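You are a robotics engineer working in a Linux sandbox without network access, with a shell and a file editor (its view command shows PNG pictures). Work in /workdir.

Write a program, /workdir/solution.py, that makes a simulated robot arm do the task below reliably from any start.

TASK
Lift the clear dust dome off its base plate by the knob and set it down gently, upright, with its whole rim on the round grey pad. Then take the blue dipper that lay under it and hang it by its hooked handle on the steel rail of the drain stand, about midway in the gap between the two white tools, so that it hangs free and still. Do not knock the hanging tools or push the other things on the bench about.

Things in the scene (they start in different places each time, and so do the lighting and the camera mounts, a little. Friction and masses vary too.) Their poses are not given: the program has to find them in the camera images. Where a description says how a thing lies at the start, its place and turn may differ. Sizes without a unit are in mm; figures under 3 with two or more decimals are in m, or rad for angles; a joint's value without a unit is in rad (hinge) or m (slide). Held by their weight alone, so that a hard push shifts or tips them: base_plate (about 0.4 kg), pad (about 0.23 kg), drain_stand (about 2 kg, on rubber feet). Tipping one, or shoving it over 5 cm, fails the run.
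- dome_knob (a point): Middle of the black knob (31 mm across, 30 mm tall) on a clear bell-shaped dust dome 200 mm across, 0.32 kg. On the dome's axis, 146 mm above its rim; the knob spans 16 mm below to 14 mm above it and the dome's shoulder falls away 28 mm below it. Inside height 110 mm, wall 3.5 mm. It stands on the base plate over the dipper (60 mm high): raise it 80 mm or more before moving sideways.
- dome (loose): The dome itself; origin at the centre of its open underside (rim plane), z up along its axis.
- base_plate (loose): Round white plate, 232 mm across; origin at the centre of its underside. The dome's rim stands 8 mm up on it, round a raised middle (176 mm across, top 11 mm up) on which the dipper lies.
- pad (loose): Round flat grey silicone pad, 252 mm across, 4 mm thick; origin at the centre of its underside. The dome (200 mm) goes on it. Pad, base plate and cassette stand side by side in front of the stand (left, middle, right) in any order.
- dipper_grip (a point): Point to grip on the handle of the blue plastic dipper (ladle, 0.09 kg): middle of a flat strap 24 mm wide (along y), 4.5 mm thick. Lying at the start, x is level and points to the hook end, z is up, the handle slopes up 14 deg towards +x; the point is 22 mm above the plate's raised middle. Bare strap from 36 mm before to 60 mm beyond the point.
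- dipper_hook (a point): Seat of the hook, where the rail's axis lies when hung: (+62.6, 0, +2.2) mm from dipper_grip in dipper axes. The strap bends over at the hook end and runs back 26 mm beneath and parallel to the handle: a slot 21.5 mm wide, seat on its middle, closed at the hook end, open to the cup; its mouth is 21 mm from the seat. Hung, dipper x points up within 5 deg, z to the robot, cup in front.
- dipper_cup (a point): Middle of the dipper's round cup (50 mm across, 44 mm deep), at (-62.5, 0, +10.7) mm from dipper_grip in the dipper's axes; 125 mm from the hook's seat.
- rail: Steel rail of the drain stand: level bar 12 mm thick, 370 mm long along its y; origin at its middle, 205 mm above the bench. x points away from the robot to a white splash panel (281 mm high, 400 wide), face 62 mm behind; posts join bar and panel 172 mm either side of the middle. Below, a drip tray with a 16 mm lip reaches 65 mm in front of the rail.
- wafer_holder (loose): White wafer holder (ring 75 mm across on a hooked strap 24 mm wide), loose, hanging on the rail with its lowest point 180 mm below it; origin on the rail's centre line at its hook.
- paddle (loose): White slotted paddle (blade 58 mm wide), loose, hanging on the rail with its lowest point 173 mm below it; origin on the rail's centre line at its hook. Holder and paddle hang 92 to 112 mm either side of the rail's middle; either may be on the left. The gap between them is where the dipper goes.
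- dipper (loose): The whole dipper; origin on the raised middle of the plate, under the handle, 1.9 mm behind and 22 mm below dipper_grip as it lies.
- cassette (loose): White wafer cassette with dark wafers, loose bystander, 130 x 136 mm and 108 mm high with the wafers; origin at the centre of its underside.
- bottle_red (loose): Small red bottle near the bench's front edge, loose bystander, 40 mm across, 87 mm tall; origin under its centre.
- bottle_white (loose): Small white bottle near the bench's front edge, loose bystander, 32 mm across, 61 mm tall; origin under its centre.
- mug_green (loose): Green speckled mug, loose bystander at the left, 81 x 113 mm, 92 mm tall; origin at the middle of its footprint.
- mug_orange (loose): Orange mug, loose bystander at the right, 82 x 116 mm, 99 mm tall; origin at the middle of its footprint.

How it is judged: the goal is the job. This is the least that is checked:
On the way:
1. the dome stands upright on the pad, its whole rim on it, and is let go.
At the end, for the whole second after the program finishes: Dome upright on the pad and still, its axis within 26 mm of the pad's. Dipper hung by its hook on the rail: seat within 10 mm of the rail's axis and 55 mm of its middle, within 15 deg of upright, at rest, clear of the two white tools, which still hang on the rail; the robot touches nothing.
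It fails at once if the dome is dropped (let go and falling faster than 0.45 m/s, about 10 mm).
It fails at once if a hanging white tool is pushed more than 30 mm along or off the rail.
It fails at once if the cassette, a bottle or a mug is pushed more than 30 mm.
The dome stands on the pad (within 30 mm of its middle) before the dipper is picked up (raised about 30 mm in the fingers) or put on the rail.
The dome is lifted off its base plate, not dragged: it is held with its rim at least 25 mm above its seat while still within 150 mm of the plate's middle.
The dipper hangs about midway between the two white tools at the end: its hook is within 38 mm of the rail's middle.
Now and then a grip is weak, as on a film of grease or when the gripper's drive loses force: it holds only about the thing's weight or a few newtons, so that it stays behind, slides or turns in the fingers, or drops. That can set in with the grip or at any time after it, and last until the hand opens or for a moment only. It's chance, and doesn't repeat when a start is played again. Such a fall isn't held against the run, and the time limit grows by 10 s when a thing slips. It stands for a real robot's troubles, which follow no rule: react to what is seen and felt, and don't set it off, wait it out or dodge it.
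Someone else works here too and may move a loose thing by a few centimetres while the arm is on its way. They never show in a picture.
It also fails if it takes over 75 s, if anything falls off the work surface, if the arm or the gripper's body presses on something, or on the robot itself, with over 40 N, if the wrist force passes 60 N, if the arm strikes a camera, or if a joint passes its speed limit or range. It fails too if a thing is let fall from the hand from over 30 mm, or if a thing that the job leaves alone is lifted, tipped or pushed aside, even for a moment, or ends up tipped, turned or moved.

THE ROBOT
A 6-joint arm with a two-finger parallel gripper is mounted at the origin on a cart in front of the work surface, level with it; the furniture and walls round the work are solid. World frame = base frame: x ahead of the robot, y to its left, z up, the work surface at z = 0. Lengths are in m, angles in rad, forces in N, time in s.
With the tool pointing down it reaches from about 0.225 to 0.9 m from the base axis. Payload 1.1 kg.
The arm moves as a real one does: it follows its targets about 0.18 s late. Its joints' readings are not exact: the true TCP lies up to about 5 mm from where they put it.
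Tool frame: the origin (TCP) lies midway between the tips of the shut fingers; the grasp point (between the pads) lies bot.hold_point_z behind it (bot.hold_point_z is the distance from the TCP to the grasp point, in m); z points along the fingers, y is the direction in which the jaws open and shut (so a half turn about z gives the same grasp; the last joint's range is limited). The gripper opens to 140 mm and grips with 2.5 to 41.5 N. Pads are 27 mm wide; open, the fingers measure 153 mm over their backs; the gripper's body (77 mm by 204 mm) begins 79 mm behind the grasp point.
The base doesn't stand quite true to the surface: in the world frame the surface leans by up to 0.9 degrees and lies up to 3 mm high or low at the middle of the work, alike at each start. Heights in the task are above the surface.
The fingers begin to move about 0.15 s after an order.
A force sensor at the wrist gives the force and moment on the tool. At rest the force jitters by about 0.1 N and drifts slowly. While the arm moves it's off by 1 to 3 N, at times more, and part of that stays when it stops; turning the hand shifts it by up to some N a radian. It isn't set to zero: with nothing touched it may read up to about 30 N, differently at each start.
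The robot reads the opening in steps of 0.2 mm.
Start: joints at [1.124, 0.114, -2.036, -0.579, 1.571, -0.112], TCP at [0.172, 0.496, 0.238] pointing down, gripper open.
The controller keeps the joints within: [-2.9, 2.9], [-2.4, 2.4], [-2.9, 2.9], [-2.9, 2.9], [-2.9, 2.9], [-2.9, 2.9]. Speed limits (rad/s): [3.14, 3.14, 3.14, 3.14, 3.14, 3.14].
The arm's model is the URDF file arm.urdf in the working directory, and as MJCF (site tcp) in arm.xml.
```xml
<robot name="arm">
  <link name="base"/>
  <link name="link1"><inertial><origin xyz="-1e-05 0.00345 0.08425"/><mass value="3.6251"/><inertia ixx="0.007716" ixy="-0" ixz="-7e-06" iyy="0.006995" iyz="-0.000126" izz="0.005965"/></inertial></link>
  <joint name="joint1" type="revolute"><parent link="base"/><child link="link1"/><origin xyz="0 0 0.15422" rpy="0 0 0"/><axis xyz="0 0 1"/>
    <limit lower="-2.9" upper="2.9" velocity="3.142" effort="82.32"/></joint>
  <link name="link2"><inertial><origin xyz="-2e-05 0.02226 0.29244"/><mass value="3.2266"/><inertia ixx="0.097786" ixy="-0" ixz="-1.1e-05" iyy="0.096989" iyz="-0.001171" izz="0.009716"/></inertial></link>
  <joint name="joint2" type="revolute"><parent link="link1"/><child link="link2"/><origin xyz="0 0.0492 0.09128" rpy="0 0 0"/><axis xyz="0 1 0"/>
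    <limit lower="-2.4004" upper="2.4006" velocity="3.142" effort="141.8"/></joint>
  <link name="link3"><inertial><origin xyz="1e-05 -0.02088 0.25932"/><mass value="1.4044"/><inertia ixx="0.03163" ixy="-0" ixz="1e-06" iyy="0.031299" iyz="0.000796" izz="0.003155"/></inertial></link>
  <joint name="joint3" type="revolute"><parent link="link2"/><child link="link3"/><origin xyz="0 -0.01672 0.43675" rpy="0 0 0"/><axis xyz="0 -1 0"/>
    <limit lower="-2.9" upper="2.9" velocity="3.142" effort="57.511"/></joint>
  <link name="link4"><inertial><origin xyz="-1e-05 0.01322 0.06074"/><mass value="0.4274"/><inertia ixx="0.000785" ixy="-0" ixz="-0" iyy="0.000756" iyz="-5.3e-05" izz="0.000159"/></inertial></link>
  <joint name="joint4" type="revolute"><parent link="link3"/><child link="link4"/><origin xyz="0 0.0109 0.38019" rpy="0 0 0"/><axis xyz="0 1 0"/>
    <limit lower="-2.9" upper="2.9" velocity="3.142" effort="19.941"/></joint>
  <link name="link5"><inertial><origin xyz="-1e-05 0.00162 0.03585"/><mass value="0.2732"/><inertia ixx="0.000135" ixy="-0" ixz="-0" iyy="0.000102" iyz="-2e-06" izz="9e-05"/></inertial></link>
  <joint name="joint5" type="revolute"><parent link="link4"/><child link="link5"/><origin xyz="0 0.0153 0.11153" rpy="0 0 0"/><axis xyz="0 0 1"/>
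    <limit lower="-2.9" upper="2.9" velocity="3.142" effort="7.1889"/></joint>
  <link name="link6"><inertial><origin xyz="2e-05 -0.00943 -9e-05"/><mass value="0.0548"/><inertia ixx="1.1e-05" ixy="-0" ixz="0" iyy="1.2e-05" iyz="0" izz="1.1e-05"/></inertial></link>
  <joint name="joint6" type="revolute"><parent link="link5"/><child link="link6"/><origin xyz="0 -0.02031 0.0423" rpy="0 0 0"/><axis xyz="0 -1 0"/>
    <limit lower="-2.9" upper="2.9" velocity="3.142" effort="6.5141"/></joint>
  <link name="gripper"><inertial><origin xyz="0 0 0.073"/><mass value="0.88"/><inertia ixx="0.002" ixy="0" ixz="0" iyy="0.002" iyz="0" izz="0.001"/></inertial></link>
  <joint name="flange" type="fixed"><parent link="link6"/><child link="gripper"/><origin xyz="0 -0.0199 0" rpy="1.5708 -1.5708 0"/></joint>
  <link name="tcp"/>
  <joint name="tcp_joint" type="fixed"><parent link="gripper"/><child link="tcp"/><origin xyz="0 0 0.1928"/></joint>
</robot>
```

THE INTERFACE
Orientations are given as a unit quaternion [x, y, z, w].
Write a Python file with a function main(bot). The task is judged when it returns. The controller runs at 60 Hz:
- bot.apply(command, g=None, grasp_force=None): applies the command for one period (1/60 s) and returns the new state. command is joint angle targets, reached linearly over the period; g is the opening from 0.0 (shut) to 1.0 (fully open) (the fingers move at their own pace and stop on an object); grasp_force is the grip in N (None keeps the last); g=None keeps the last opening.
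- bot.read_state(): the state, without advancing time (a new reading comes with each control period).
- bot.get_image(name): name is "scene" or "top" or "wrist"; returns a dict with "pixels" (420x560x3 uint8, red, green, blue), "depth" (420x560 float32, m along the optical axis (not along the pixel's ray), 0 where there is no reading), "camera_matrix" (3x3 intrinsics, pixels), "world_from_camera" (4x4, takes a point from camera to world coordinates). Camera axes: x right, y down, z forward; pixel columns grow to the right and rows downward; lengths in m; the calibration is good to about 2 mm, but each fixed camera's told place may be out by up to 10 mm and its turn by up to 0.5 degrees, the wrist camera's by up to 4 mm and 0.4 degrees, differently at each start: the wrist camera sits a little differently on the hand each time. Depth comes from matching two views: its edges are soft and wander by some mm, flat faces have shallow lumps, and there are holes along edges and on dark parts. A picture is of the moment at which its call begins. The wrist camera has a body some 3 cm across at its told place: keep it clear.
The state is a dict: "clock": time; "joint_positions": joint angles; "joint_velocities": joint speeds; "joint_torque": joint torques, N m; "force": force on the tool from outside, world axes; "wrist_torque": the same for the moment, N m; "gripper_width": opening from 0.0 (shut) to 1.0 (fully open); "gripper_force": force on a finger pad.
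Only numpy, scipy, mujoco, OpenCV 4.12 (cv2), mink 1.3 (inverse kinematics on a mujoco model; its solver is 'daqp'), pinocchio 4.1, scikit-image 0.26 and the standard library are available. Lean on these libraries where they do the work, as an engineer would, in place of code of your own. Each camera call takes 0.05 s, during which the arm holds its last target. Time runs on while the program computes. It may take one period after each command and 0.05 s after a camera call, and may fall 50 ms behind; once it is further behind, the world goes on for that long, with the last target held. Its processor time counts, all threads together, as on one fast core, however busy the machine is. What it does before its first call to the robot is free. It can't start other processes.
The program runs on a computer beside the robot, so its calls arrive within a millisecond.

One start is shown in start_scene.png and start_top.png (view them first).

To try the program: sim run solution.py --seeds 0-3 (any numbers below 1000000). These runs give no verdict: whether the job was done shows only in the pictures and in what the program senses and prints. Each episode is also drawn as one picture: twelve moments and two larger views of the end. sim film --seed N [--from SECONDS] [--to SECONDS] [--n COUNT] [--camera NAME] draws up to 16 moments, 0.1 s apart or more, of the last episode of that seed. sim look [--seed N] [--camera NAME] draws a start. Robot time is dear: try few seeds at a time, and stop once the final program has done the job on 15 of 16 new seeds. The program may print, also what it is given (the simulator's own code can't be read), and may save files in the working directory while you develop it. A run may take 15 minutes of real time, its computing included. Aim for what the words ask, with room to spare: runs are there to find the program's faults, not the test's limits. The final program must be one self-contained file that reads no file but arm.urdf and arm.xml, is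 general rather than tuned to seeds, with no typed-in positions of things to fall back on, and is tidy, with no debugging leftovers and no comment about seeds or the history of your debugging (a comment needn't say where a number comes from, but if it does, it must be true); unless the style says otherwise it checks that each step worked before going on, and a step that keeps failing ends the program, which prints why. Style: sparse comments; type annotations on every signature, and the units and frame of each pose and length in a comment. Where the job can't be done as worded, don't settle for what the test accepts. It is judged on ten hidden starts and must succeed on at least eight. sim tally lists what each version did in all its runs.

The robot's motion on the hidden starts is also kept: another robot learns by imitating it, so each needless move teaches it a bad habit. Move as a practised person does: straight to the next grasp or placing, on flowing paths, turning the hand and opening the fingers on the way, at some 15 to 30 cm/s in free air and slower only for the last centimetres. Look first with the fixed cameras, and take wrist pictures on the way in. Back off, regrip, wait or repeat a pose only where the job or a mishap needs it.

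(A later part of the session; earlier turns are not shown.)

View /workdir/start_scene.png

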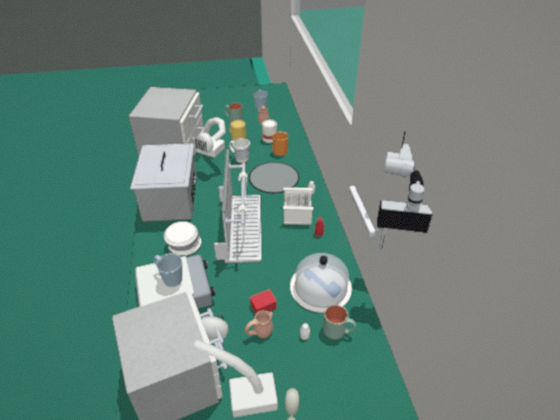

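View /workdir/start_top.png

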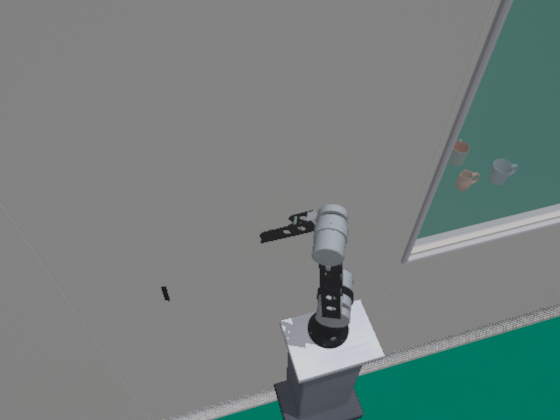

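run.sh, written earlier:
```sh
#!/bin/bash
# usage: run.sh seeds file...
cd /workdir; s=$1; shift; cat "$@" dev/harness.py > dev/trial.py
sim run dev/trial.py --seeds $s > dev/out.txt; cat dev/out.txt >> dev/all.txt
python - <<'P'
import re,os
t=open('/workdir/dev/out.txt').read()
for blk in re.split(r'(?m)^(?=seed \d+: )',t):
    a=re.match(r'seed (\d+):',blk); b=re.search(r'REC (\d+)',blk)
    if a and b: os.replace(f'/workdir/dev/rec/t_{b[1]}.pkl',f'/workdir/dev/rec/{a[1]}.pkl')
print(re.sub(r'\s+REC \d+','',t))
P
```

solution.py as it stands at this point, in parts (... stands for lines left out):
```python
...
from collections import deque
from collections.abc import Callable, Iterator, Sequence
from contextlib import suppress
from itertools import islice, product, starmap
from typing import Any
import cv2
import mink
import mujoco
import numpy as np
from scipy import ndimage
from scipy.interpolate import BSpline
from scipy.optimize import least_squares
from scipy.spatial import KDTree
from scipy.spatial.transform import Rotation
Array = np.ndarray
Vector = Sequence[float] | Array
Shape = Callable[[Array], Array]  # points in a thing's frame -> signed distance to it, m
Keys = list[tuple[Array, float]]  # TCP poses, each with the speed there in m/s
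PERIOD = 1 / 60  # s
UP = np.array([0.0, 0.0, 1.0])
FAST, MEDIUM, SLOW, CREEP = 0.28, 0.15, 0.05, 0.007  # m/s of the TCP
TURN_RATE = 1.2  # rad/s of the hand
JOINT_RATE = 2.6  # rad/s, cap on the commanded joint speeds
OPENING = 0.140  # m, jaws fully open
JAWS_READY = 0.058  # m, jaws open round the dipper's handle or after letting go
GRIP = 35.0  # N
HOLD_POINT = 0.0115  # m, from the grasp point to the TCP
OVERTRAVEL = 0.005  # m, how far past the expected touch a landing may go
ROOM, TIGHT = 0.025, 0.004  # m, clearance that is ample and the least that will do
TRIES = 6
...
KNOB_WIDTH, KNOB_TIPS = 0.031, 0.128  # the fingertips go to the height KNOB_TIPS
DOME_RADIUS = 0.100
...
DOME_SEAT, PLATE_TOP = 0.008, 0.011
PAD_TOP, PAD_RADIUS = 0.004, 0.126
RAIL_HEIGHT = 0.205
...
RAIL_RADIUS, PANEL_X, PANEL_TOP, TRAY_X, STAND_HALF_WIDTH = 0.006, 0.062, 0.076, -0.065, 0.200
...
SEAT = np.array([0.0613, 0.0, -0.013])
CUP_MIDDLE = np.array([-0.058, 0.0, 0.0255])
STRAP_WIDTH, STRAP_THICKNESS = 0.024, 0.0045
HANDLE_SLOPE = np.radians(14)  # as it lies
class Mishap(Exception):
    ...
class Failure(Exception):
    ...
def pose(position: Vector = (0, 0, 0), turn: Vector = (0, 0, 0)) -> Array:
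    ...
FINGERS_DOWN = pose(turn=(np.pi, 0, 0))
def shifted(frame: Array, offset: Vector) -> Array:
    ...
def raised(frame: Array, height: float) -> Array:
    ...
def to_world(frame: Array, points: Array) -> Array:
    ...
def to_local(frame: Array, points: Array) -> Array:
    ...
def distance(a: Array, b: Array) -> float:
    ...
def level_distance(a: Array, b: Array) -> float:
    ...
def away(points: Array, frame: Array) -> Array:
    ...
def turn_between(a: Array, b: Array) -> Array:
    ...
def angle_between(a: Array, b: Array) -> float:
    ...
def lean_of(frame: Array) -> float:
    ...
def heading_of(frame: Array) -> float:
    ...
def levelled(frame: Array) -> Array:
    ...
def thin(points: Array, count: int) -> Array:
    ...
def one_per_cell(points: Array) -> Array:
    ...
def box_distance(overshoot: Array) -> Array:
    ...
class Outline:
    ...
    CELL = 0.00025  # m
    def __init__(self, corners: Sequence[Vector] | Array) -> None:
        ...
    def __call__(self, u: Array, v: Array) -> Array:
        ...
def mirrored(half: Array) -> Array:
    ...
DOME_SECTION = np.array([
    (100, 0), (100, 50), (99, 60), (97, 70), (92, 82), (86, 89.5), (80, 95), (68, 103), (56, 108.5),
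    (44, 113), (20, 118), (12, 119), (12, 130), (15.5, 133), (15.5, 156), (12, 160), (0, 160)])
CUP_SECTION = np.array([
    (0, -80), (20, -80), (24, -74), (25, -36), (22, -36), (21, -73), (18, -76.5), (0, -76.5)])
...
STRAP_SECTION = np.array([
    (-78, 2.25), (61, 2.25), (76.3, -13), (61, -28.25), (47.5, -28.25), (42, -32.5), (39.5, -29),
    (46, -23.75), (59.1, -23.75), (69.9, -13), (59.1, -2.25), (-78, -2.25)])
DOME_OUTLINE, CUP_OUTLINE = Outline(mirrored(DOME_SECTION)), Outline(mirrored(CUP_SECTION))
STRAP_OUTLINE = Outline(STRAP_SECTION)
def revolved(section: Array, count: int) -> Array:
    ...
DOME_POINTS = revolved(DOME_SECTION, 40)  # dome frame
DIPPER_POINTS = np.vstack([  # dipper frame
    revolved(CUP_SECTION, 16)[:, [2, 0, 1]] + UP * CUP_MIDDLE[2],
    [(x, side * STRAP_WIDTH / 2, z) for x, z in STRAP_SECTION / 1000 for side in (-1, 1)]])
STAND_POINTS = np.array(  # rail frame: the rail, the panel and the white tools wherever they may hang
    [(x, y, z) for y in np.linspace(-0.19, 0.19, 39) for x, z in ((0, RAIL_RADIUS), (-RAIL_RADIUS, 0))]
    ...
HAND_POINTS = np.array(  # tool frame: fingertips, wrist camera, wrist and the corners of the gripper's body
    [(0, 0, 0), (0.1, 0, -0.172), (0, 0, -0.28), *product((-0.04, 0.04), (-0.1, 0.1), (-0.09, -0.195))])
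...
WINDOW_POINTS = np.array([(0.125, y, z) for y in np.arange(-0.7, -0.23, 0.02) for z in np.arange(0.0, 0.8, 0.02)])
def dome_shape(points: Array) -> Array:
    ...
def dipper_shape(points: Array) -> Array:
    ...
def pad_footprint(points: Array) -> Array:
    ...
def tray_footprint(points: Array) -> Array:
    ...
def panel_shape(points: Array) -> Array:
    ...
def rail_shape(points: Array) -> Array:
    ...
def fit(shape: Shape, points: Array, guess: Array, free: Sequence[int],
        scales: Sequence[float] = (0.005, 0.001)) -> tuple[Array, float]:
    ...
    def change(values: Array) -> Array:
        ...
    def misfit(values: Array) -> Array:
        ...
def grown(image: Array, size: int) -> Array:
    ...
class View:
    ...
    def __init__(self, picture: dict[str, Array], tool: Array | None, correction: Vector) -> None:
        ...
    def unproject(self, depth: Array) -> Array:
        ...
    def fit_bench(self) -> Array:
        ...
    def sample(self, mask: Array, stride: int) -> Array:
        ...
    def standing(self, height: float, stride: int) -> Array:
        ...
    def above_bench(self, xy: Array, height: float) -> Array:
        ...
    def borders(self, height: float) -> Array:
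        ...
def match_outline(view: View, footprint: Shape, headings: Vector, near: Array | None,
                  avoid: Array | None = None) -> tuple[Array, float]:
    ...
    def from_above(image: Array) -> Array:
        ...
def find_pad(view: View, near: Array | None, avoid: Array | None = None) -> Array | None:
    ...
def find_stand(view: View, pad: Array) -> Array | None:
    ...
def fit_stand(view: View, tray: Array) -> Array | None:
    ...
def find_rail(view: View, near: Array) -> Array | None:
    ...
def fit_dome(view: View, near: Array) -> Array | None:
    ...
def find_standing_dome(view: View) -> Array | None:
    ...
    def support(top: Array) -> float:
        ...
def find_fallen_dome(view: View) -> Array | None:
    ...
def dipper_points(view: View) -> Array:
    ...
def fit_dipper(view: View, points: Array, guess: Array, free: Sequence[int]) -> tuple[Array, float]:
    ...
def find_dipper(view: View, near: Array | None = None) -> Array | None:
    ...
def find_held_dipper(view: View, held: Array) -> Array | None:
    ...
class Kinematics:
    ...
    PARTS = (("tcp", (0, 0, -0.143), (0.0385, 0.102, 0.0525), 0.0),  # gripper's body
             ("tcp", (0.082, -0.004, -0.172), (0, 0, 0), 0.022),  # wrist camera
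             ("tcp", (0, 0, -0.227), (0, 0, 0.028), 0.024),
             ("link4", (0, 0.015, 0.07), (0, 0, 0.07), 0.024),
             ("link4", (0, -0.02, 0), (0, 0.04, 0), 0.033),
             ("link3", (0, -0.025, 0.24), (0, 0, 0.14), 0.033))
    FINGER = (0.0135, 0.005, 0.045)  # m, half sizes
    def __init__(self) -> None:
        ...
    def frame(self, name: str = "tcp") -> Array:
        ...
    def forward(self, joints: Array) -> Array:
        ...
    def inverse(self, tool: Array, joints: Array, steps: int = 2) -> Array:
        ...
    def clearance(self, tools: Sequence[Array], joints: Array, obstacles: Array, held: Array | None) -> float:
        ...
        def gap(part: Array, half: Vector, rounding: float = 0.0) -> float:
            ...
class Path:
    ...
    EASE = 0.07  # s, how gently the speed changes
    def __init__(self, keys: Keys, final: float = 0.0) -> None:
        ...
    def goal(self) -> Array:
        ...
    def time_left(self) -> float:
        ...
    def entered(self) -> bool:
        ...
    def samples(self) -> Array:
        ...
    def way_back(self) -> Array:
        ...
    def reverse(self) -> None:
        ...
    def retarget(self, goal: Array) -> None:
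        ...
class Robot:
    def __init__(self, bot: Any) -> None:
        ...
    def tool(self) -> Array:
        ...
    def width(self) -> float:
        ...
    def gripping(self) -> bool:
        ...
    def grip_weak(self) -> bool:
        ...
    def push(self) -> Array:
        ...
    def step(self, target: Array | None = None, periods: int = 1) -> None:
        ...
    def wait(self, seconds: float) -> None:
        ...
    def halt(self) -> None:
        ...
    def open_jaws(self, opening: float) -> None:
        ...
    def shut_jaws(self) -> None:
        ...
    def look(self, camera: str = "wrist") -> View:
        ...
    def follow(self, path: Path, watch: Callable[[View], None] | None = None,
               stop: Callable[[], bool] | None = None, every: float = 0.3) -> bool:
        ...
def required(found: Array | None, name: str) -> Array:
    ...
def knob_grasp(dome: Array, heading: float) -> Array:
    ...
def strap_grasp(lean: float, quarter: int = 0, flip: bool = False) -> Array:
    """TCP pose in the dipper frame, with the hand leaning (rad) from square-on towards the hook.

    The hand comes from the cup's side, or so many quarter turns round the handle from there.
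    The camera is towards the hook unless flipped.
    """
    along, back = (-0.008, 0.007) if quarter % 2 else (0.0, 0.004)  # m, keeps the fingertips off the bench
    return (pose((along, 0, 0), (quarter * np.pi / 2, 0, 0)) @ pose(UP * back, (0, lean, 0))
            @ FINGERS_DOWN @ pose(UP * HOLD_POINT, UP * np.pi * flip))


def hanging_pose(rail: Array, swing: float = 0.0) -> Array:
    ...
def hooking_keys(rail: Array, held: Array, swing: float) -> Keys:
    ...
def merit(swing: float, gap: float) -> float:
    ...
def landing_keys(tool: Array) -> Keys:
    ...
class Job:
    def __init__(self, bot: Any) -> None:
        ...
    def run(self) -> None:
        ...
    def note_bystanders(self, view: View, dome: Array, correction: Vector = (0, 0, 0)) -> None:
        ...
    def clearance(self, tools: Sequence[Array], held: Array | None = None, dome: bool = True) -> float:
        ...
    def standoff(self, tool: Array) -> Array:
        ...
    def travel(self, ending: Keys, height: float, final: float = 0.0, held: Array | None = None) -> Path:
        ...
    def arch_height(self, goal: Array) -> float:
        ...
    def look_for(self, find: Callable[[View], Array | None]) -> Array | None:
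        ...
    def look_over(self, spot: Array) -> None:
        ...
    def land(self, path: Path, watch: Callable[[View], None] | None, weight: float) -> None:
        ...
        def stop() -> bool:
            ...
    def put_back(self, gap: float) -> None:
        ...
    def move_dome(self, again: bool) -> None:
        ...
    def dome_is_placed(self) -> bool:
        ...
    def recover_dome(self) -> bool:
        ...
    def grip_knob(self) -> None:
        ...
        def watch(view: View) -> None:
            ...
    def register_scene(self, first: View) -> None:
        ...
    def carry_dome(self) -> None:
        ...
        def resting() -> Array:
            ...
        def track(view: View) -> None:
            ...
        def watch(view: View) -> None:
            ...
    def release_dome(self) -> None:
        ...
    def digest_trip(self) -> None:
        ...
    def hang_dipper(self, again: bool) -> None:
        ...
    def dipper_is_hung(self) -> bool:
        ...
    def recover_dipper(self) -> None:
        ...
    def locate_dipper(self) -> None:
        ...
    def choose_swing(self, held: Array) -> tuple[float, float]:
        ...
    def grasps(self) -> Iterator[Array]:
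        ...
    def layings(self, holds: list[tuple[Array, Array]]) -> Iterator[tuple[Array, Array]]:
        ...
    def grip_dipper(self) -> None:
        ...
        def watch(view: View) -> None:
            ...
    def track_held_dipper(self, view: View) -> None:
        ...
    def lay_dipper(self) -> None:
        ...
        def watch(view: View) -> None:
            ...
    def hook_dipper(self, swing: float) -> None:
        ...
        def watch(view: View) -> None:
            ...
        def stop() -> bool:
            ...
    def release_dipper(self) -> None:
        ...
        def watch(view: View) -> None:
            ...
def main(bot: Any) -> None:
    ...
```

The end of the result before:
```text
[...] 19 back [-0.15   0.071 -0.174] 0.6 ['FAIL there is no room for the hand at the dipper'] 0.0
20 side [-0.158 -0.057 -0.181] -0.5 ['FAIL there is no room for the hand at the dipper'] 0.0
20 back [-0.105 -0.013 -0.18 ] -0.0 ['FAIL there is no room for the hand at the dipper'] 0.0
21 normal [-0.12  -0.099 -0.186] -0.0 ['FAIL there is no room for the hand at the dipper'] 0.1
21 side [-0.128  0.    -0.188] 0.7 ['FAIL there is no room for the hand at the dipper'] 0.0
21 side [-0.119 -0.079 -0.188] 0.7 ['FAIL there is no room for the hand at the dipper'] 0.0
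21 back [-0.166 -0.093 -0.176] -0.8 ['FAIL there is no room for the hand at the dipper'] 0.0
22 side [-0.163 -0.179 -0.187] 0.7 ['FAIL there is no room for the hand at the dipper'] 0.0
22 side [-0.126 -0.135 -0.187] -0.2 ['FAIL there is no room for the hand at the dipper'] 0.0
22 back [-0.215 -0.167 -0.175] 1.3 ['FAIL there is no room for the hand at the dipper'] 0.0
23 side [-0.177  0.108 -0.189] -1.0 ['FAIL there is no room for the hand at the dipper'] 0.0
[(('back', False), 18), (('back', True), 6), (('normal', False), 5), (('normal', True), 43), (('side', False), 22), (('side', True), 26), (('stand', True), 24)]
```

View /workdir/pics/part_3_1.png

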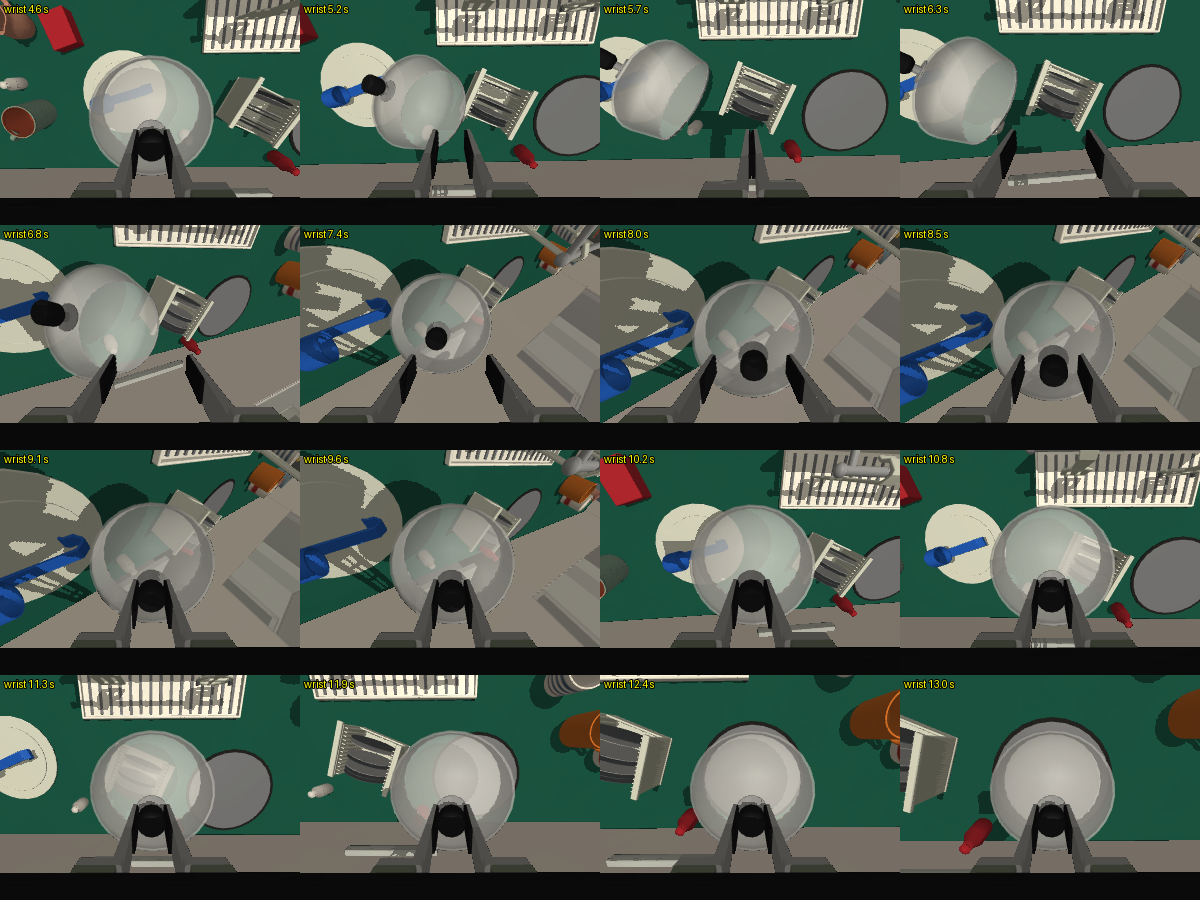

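```bash
cd /workdir; sed -i 's/(-0.008, 0.007) if quarter % 2/(-0.008, 0.014) if quarter % 2/' solution.py; export OMP_NUM_THREADS=1 OPENBLAS_NUM_THREADS=1; python dev/plan2.py 0 | grep -v back; echo "INJECT=('dipper',(1.2,3.4),.3)" > dev/inj.py; dev/run.sh 8,9,15,16 solution.py dev/inj.py
```

```text
0 side [-0.103  0.095 -0.187] -0.7 ['FAIL there is no room for the hand at the dipper'] 0.0
0 side [-0.218  0.232 -0.176] 0.4 ['lay90', 'hook'] 0.3
1 side [-0.183  0.328 -0.179] 1.7 ['lay90', 'hook'] 0.2
1 side [-0.151  0.34  -0.179] 1.3 ['lay90', 'hook'] 0.2
2 side [-0.11  -0.087 -0.189] -1.4 ['FAIL there is no room for the hand at the dipper'] 0.0
2 side [-0.194 -0.356 -0.178] -0.1 ['lay90', 'hook'] 0.2
3 side [-0.171 -0.106 -0.191] 0.3 ['FAIL there is no room for the hand at the dipper'] 0.0
3 side [-0.11  -0.063 -0.191] 1.1 ['FAIL there is no room for the hand at the dipper'] 0.0
4 side [-0.094 -0.172 -0.187] -0.5 ['FAIL there is no room for the hand at the dipper'] 0.0
4 side [-0.25  -0.416 -0.176] 0.7 ['lay45', 'hook'] 0.3
5 side [-0.248 -0.262 -0.178] -3.1 ['lay62', 'hook'] 0.2
5 side [-0.127 -0.145 -0.189] 1.1 ['FAIL there is no room for the hand at the dipper'] 0.0
7 side [-0.117 -0.004 -0.187] -0.9 ['FAIL there is no room for the hand at the dipper'] 0.0
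8 normal [-0.059 -0.01  -0.188] -1.4 ['FAIL there is no room for the hand at the dipper'] 0.0
8 side [-0.109  0.146 -0.19 ] 0.6 ['FAIL there is no room for the hand at the dipper'] 0.0
9 side [-0.095 -0.02  -0.191] -0.5 ['FAIL there is no room for the hand at the dipper'] 0.0
10 side [-0.074  0.02  -0.188] 1.1 ['FAIL there is no room for the hand at the dipper'] 0.0
11 normal [-0.082  0.024 -0.186] -1.3 ['FAIL there is no room for the hand at the dipper'] 0.0
11 side [-0.143 -0.051 -0.187] -0.5 ['FAIL there is no room for the hand at the dipper'] 0.0
12 side [-0.135 -0.105 -0.192] 0.2 ['FAIL there is no room for the hand at the dipper'] 0.0
13 side [-0.127 -0.188 -0.19 ] 0.6 ['FAIL there is no room for the hand at the dipper'] 0.0
15 normal [-0.086  0.016 -0.187] -1.2 ['FAIL there is no room for the hand at the dipper'] 0.0
17 side [-0.121 -0.068 -0.187] -1.2 ['FAIL there is no room for the hand at the dipper'] 0.0
18 side [-0.099  0.084 -0.189] -0.6 ['FAIL there is no room for the hand at the dipper'] 0.0
19 side [-0.123  0.086 -0.186] 0.0 ['FAIL there is no room for the hand at the dipper'] 0.0
20 side [-0.095 -0.03  -0.192] -0.3 ['FAIL there is no room for the hand at the dipper'] 0.0
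22 normal [-0.115 -0.127 -0.185] -1.2 ['hook', 'FAIL there is no clear way for the arm'] 0.3
22 side [-0.21  -0.169 -0.187] 0.5 ['FAIL there is no room for the hand at the dipper'] 0.0
23 side [-0.124  0.046 -0.189] -0.5 ['FAIL there is no room for the hand at the dipper'] 0.0
seed 8: ran (16.52 s, 0.24 s of it while the program computed)
  peaks (forces smoothed over 0.04 s; joint_speed as a share of its limit): {'wrist_N': 7.67, 'joint_speed': 0.69}; upsets: ['pad was moved 16 mm at 5.5 s']
  printed:
      path 0.0 False 0.0402 0.025
      grasp 7.53 [-0.81 -0.   -0.59] -1 [0.474 0.294 0.03 ] [0.659 0.023 0.205]
      path 0.0 False 0.0382 0.0198
      INJECT at 12.68
    At 12.9 s: the dipper is slipping.
      path 0.0 False 0.05 0.008
    At 13.4 s: the dipper left the fingers.
      found dipper 13.86 [0.613 0.069 0.025] [0.29 0.09 0.95] -0.61
    At 13.9 s: there is no room for the hand at the dipper.
      found dipper 14.32 [0.614 0.07  0.025] [0.29 0.06 0.95] -0.58
    At 14.3 s: there is no room for the hand at the dipper.
      found dipper 14.72 [0.614 0.07  0.025] [0.3  0.05 0.95] -0.57
    At 14.7 s: there is no room for the hand at the dipper.
      found dipper 15.12 [0.614 0.069 0.025] [0.29 0.01 0.96] -0.57
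    At 15.1 s: there is no room for the hand at the dipper.
    Stopped: could not hang the dipper in 6 tries.
seed 9: ran (25.42 s, 0.07 s of it while the program computed)
  peaks (forces smoothed over 0.04 s; joint_speed as a share of its limit): {'wrist_N': 9.65, 'joint_speed': 0.73}; upsets: ['pad was moved 22 mm at 6.0 s']
  printed:
      path 0.0 False 0.05 0.025
      grasp 8.61 [-0.75 -0.   -0.66] -27 [0.471 0.034 0.031] [0.704 0.033 0.204]
      path 0.0 False 0.05 0.025
      INJECT at 12.99
    At 13.4 s: the dipper is slipping.
      laying 13.57 [0.24 0.   0.97] [-0.25 -0.   -0.97] [-0.01 -0.   -1.  ]
      path 0.0 False 0.05 0.025
      found dipper 15.11 [0.543 0.02  0.024] [ 0.16 -0.04  0.99] -0.24
      path 0.0 False 0.0154 0.008
      grasp 15.11 [-0.48 -0.   -0.87] -14 [0.543 0.02  0.024] [0.704 0.033 0.204]
      path 0.0 False 0.0125 0.0138
      path 0.0 True 0.0183 0.0138
    Done: the dome stands on the pad and the dipper hangs on the rail.
seed 15: ran (35.28 s, 0.19 s of it while the program computed)
  peaks (forces smoothed over 0.04 s; joint_speed as a share of its limit): {'wrist_N': 13.68, 'joint_speed': 0.85}
  printed:
      path 0.0 False 0.05 0.025
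      grasp 7.47 [-0.75 -0.   -0.66] 14 [0.446 0.038 0.036] [ 0.71  -0.001  0.207]
      path 0.0 False 0.0465 0.025
    At 11.2 s: the dipper is slipping.
      found dipper 12.02 [0.447 0.044 0.033] [ 0.24 -0.    0.97] 0.24
      path 0.0 False 0.05 0.025
      grasp 12.02 [-0.75 -0.   -0.66] 14 [0.447 0.044 0.033] [ 0.71  -0.001  0.207]
      path 0.0 False 0.0437 0.025
      INJECT at 15.67
    At 16.2 s: the dipper is slipping.
      found dipper 16.6 [ 0.727 -0.     0.087] [ 0.96 -0.03  0.29] 0.07
      laying 16.6 [0.24 0.   0.97] [-0.26 -0.   -0.97] [-0.02 -0.   -1.  ]
      path 0.0 False 0.0209 0.0172
      grasp 16.6 [-0.26 -0.   -0.97] 4 [ 0.727 -0.     0.087] [0.71  0.004 0.206]
      path 0.0 False -0.0141 0.0173
      path 0.0 True 0.0362 0.0173
    At 19.5 s: the dipper is slipping.
      laying 19.68 [0.24 0.   0.97] [ 0.61 -0.   -0.8 ] [ 0.68 -0.39 -0.63]
      path 0.0 False 0.0399 0.0105
      found dipper 24.75 [0.454 0.032 0.034] [0.24 0.   0.97] -0.55
      path 0.0 False 0.05 0.025
      grasp 24.75 [-0.75 -0.   -0.66] -31 [0.454 0.032 0.034] [0.711 0.003 0.206]
      path 0.0 False 0.05 0.025
    Done: the dome stands on the pad and the dipper hangs on the rail.
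seed 16: ran (19.37 s, 0.52 s of it while the program computed)
  peaks (forces smoothed over 0.04 s; joint_speed as a share of its limit): {'wrist_N': 7.51, 'joint_speed': 0.58}; upsets: ['pad was moved 20 mm at 4.8 s']
  printed:
      path 0.0 False 0.05 0.025
      grasp 6.76 [-0.81 -0.   -0.59] -21 [0.444 0.34  0.031] [0.685 0.038 0.206]
      path 0.0 False 0.05 0.0204
    At 10.7 s: the dipper is slipping.
      found dipper 12.57 [0.449 0.34  0.033] [0.25 0.02 0.97] -0.38
      path 0.0 False 0.05 0.025
      grasp 12.57 [-0.81 -0.   -0.59] -22 [0.449 0.34  0.033] [0.685 0.038 0.206]
      path 0.0 False 0.05 0.0204
      INJECT at 15.42
    At 16.0 s: the dipper is slipping.
      found dipper 16.37 [0.631 0.089 0.024] [0.29 0.   0.96] -0.38
    At 16.4 s: there is no room for the hand at the dipper.
      found dipper 16.98 [0.63  0.091 0.025] [0.29 0.02 0.96] -0.36
    At 17.0 s: there is no room for the hand at the dipper.
      found dipper 17.43 [0.63  0.092 0.025] [0.29 0.02 0.96] -0.35
    At 17.4 s: there is no room for the hand at the dipper.
      found dipper 17.88 [0.631 0.091 0.025] [ 0.29 -0.01  0.96] -0.34
    At 17.9 s: there is no room for the hand at the dipper.
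    Stopped: could not hang the dipper in 6 tries.
seed 8 drawn, picture: /workdir/pics/film_59_8.png
seed 9 drawn, picture: /workdir/pics/film_59_9.png
seed 15 drawn, picture: /workdir/pics/film_59_15.png
seed 16 drawn, picture: /workdir/pics/film_59_16.png
4 run
```

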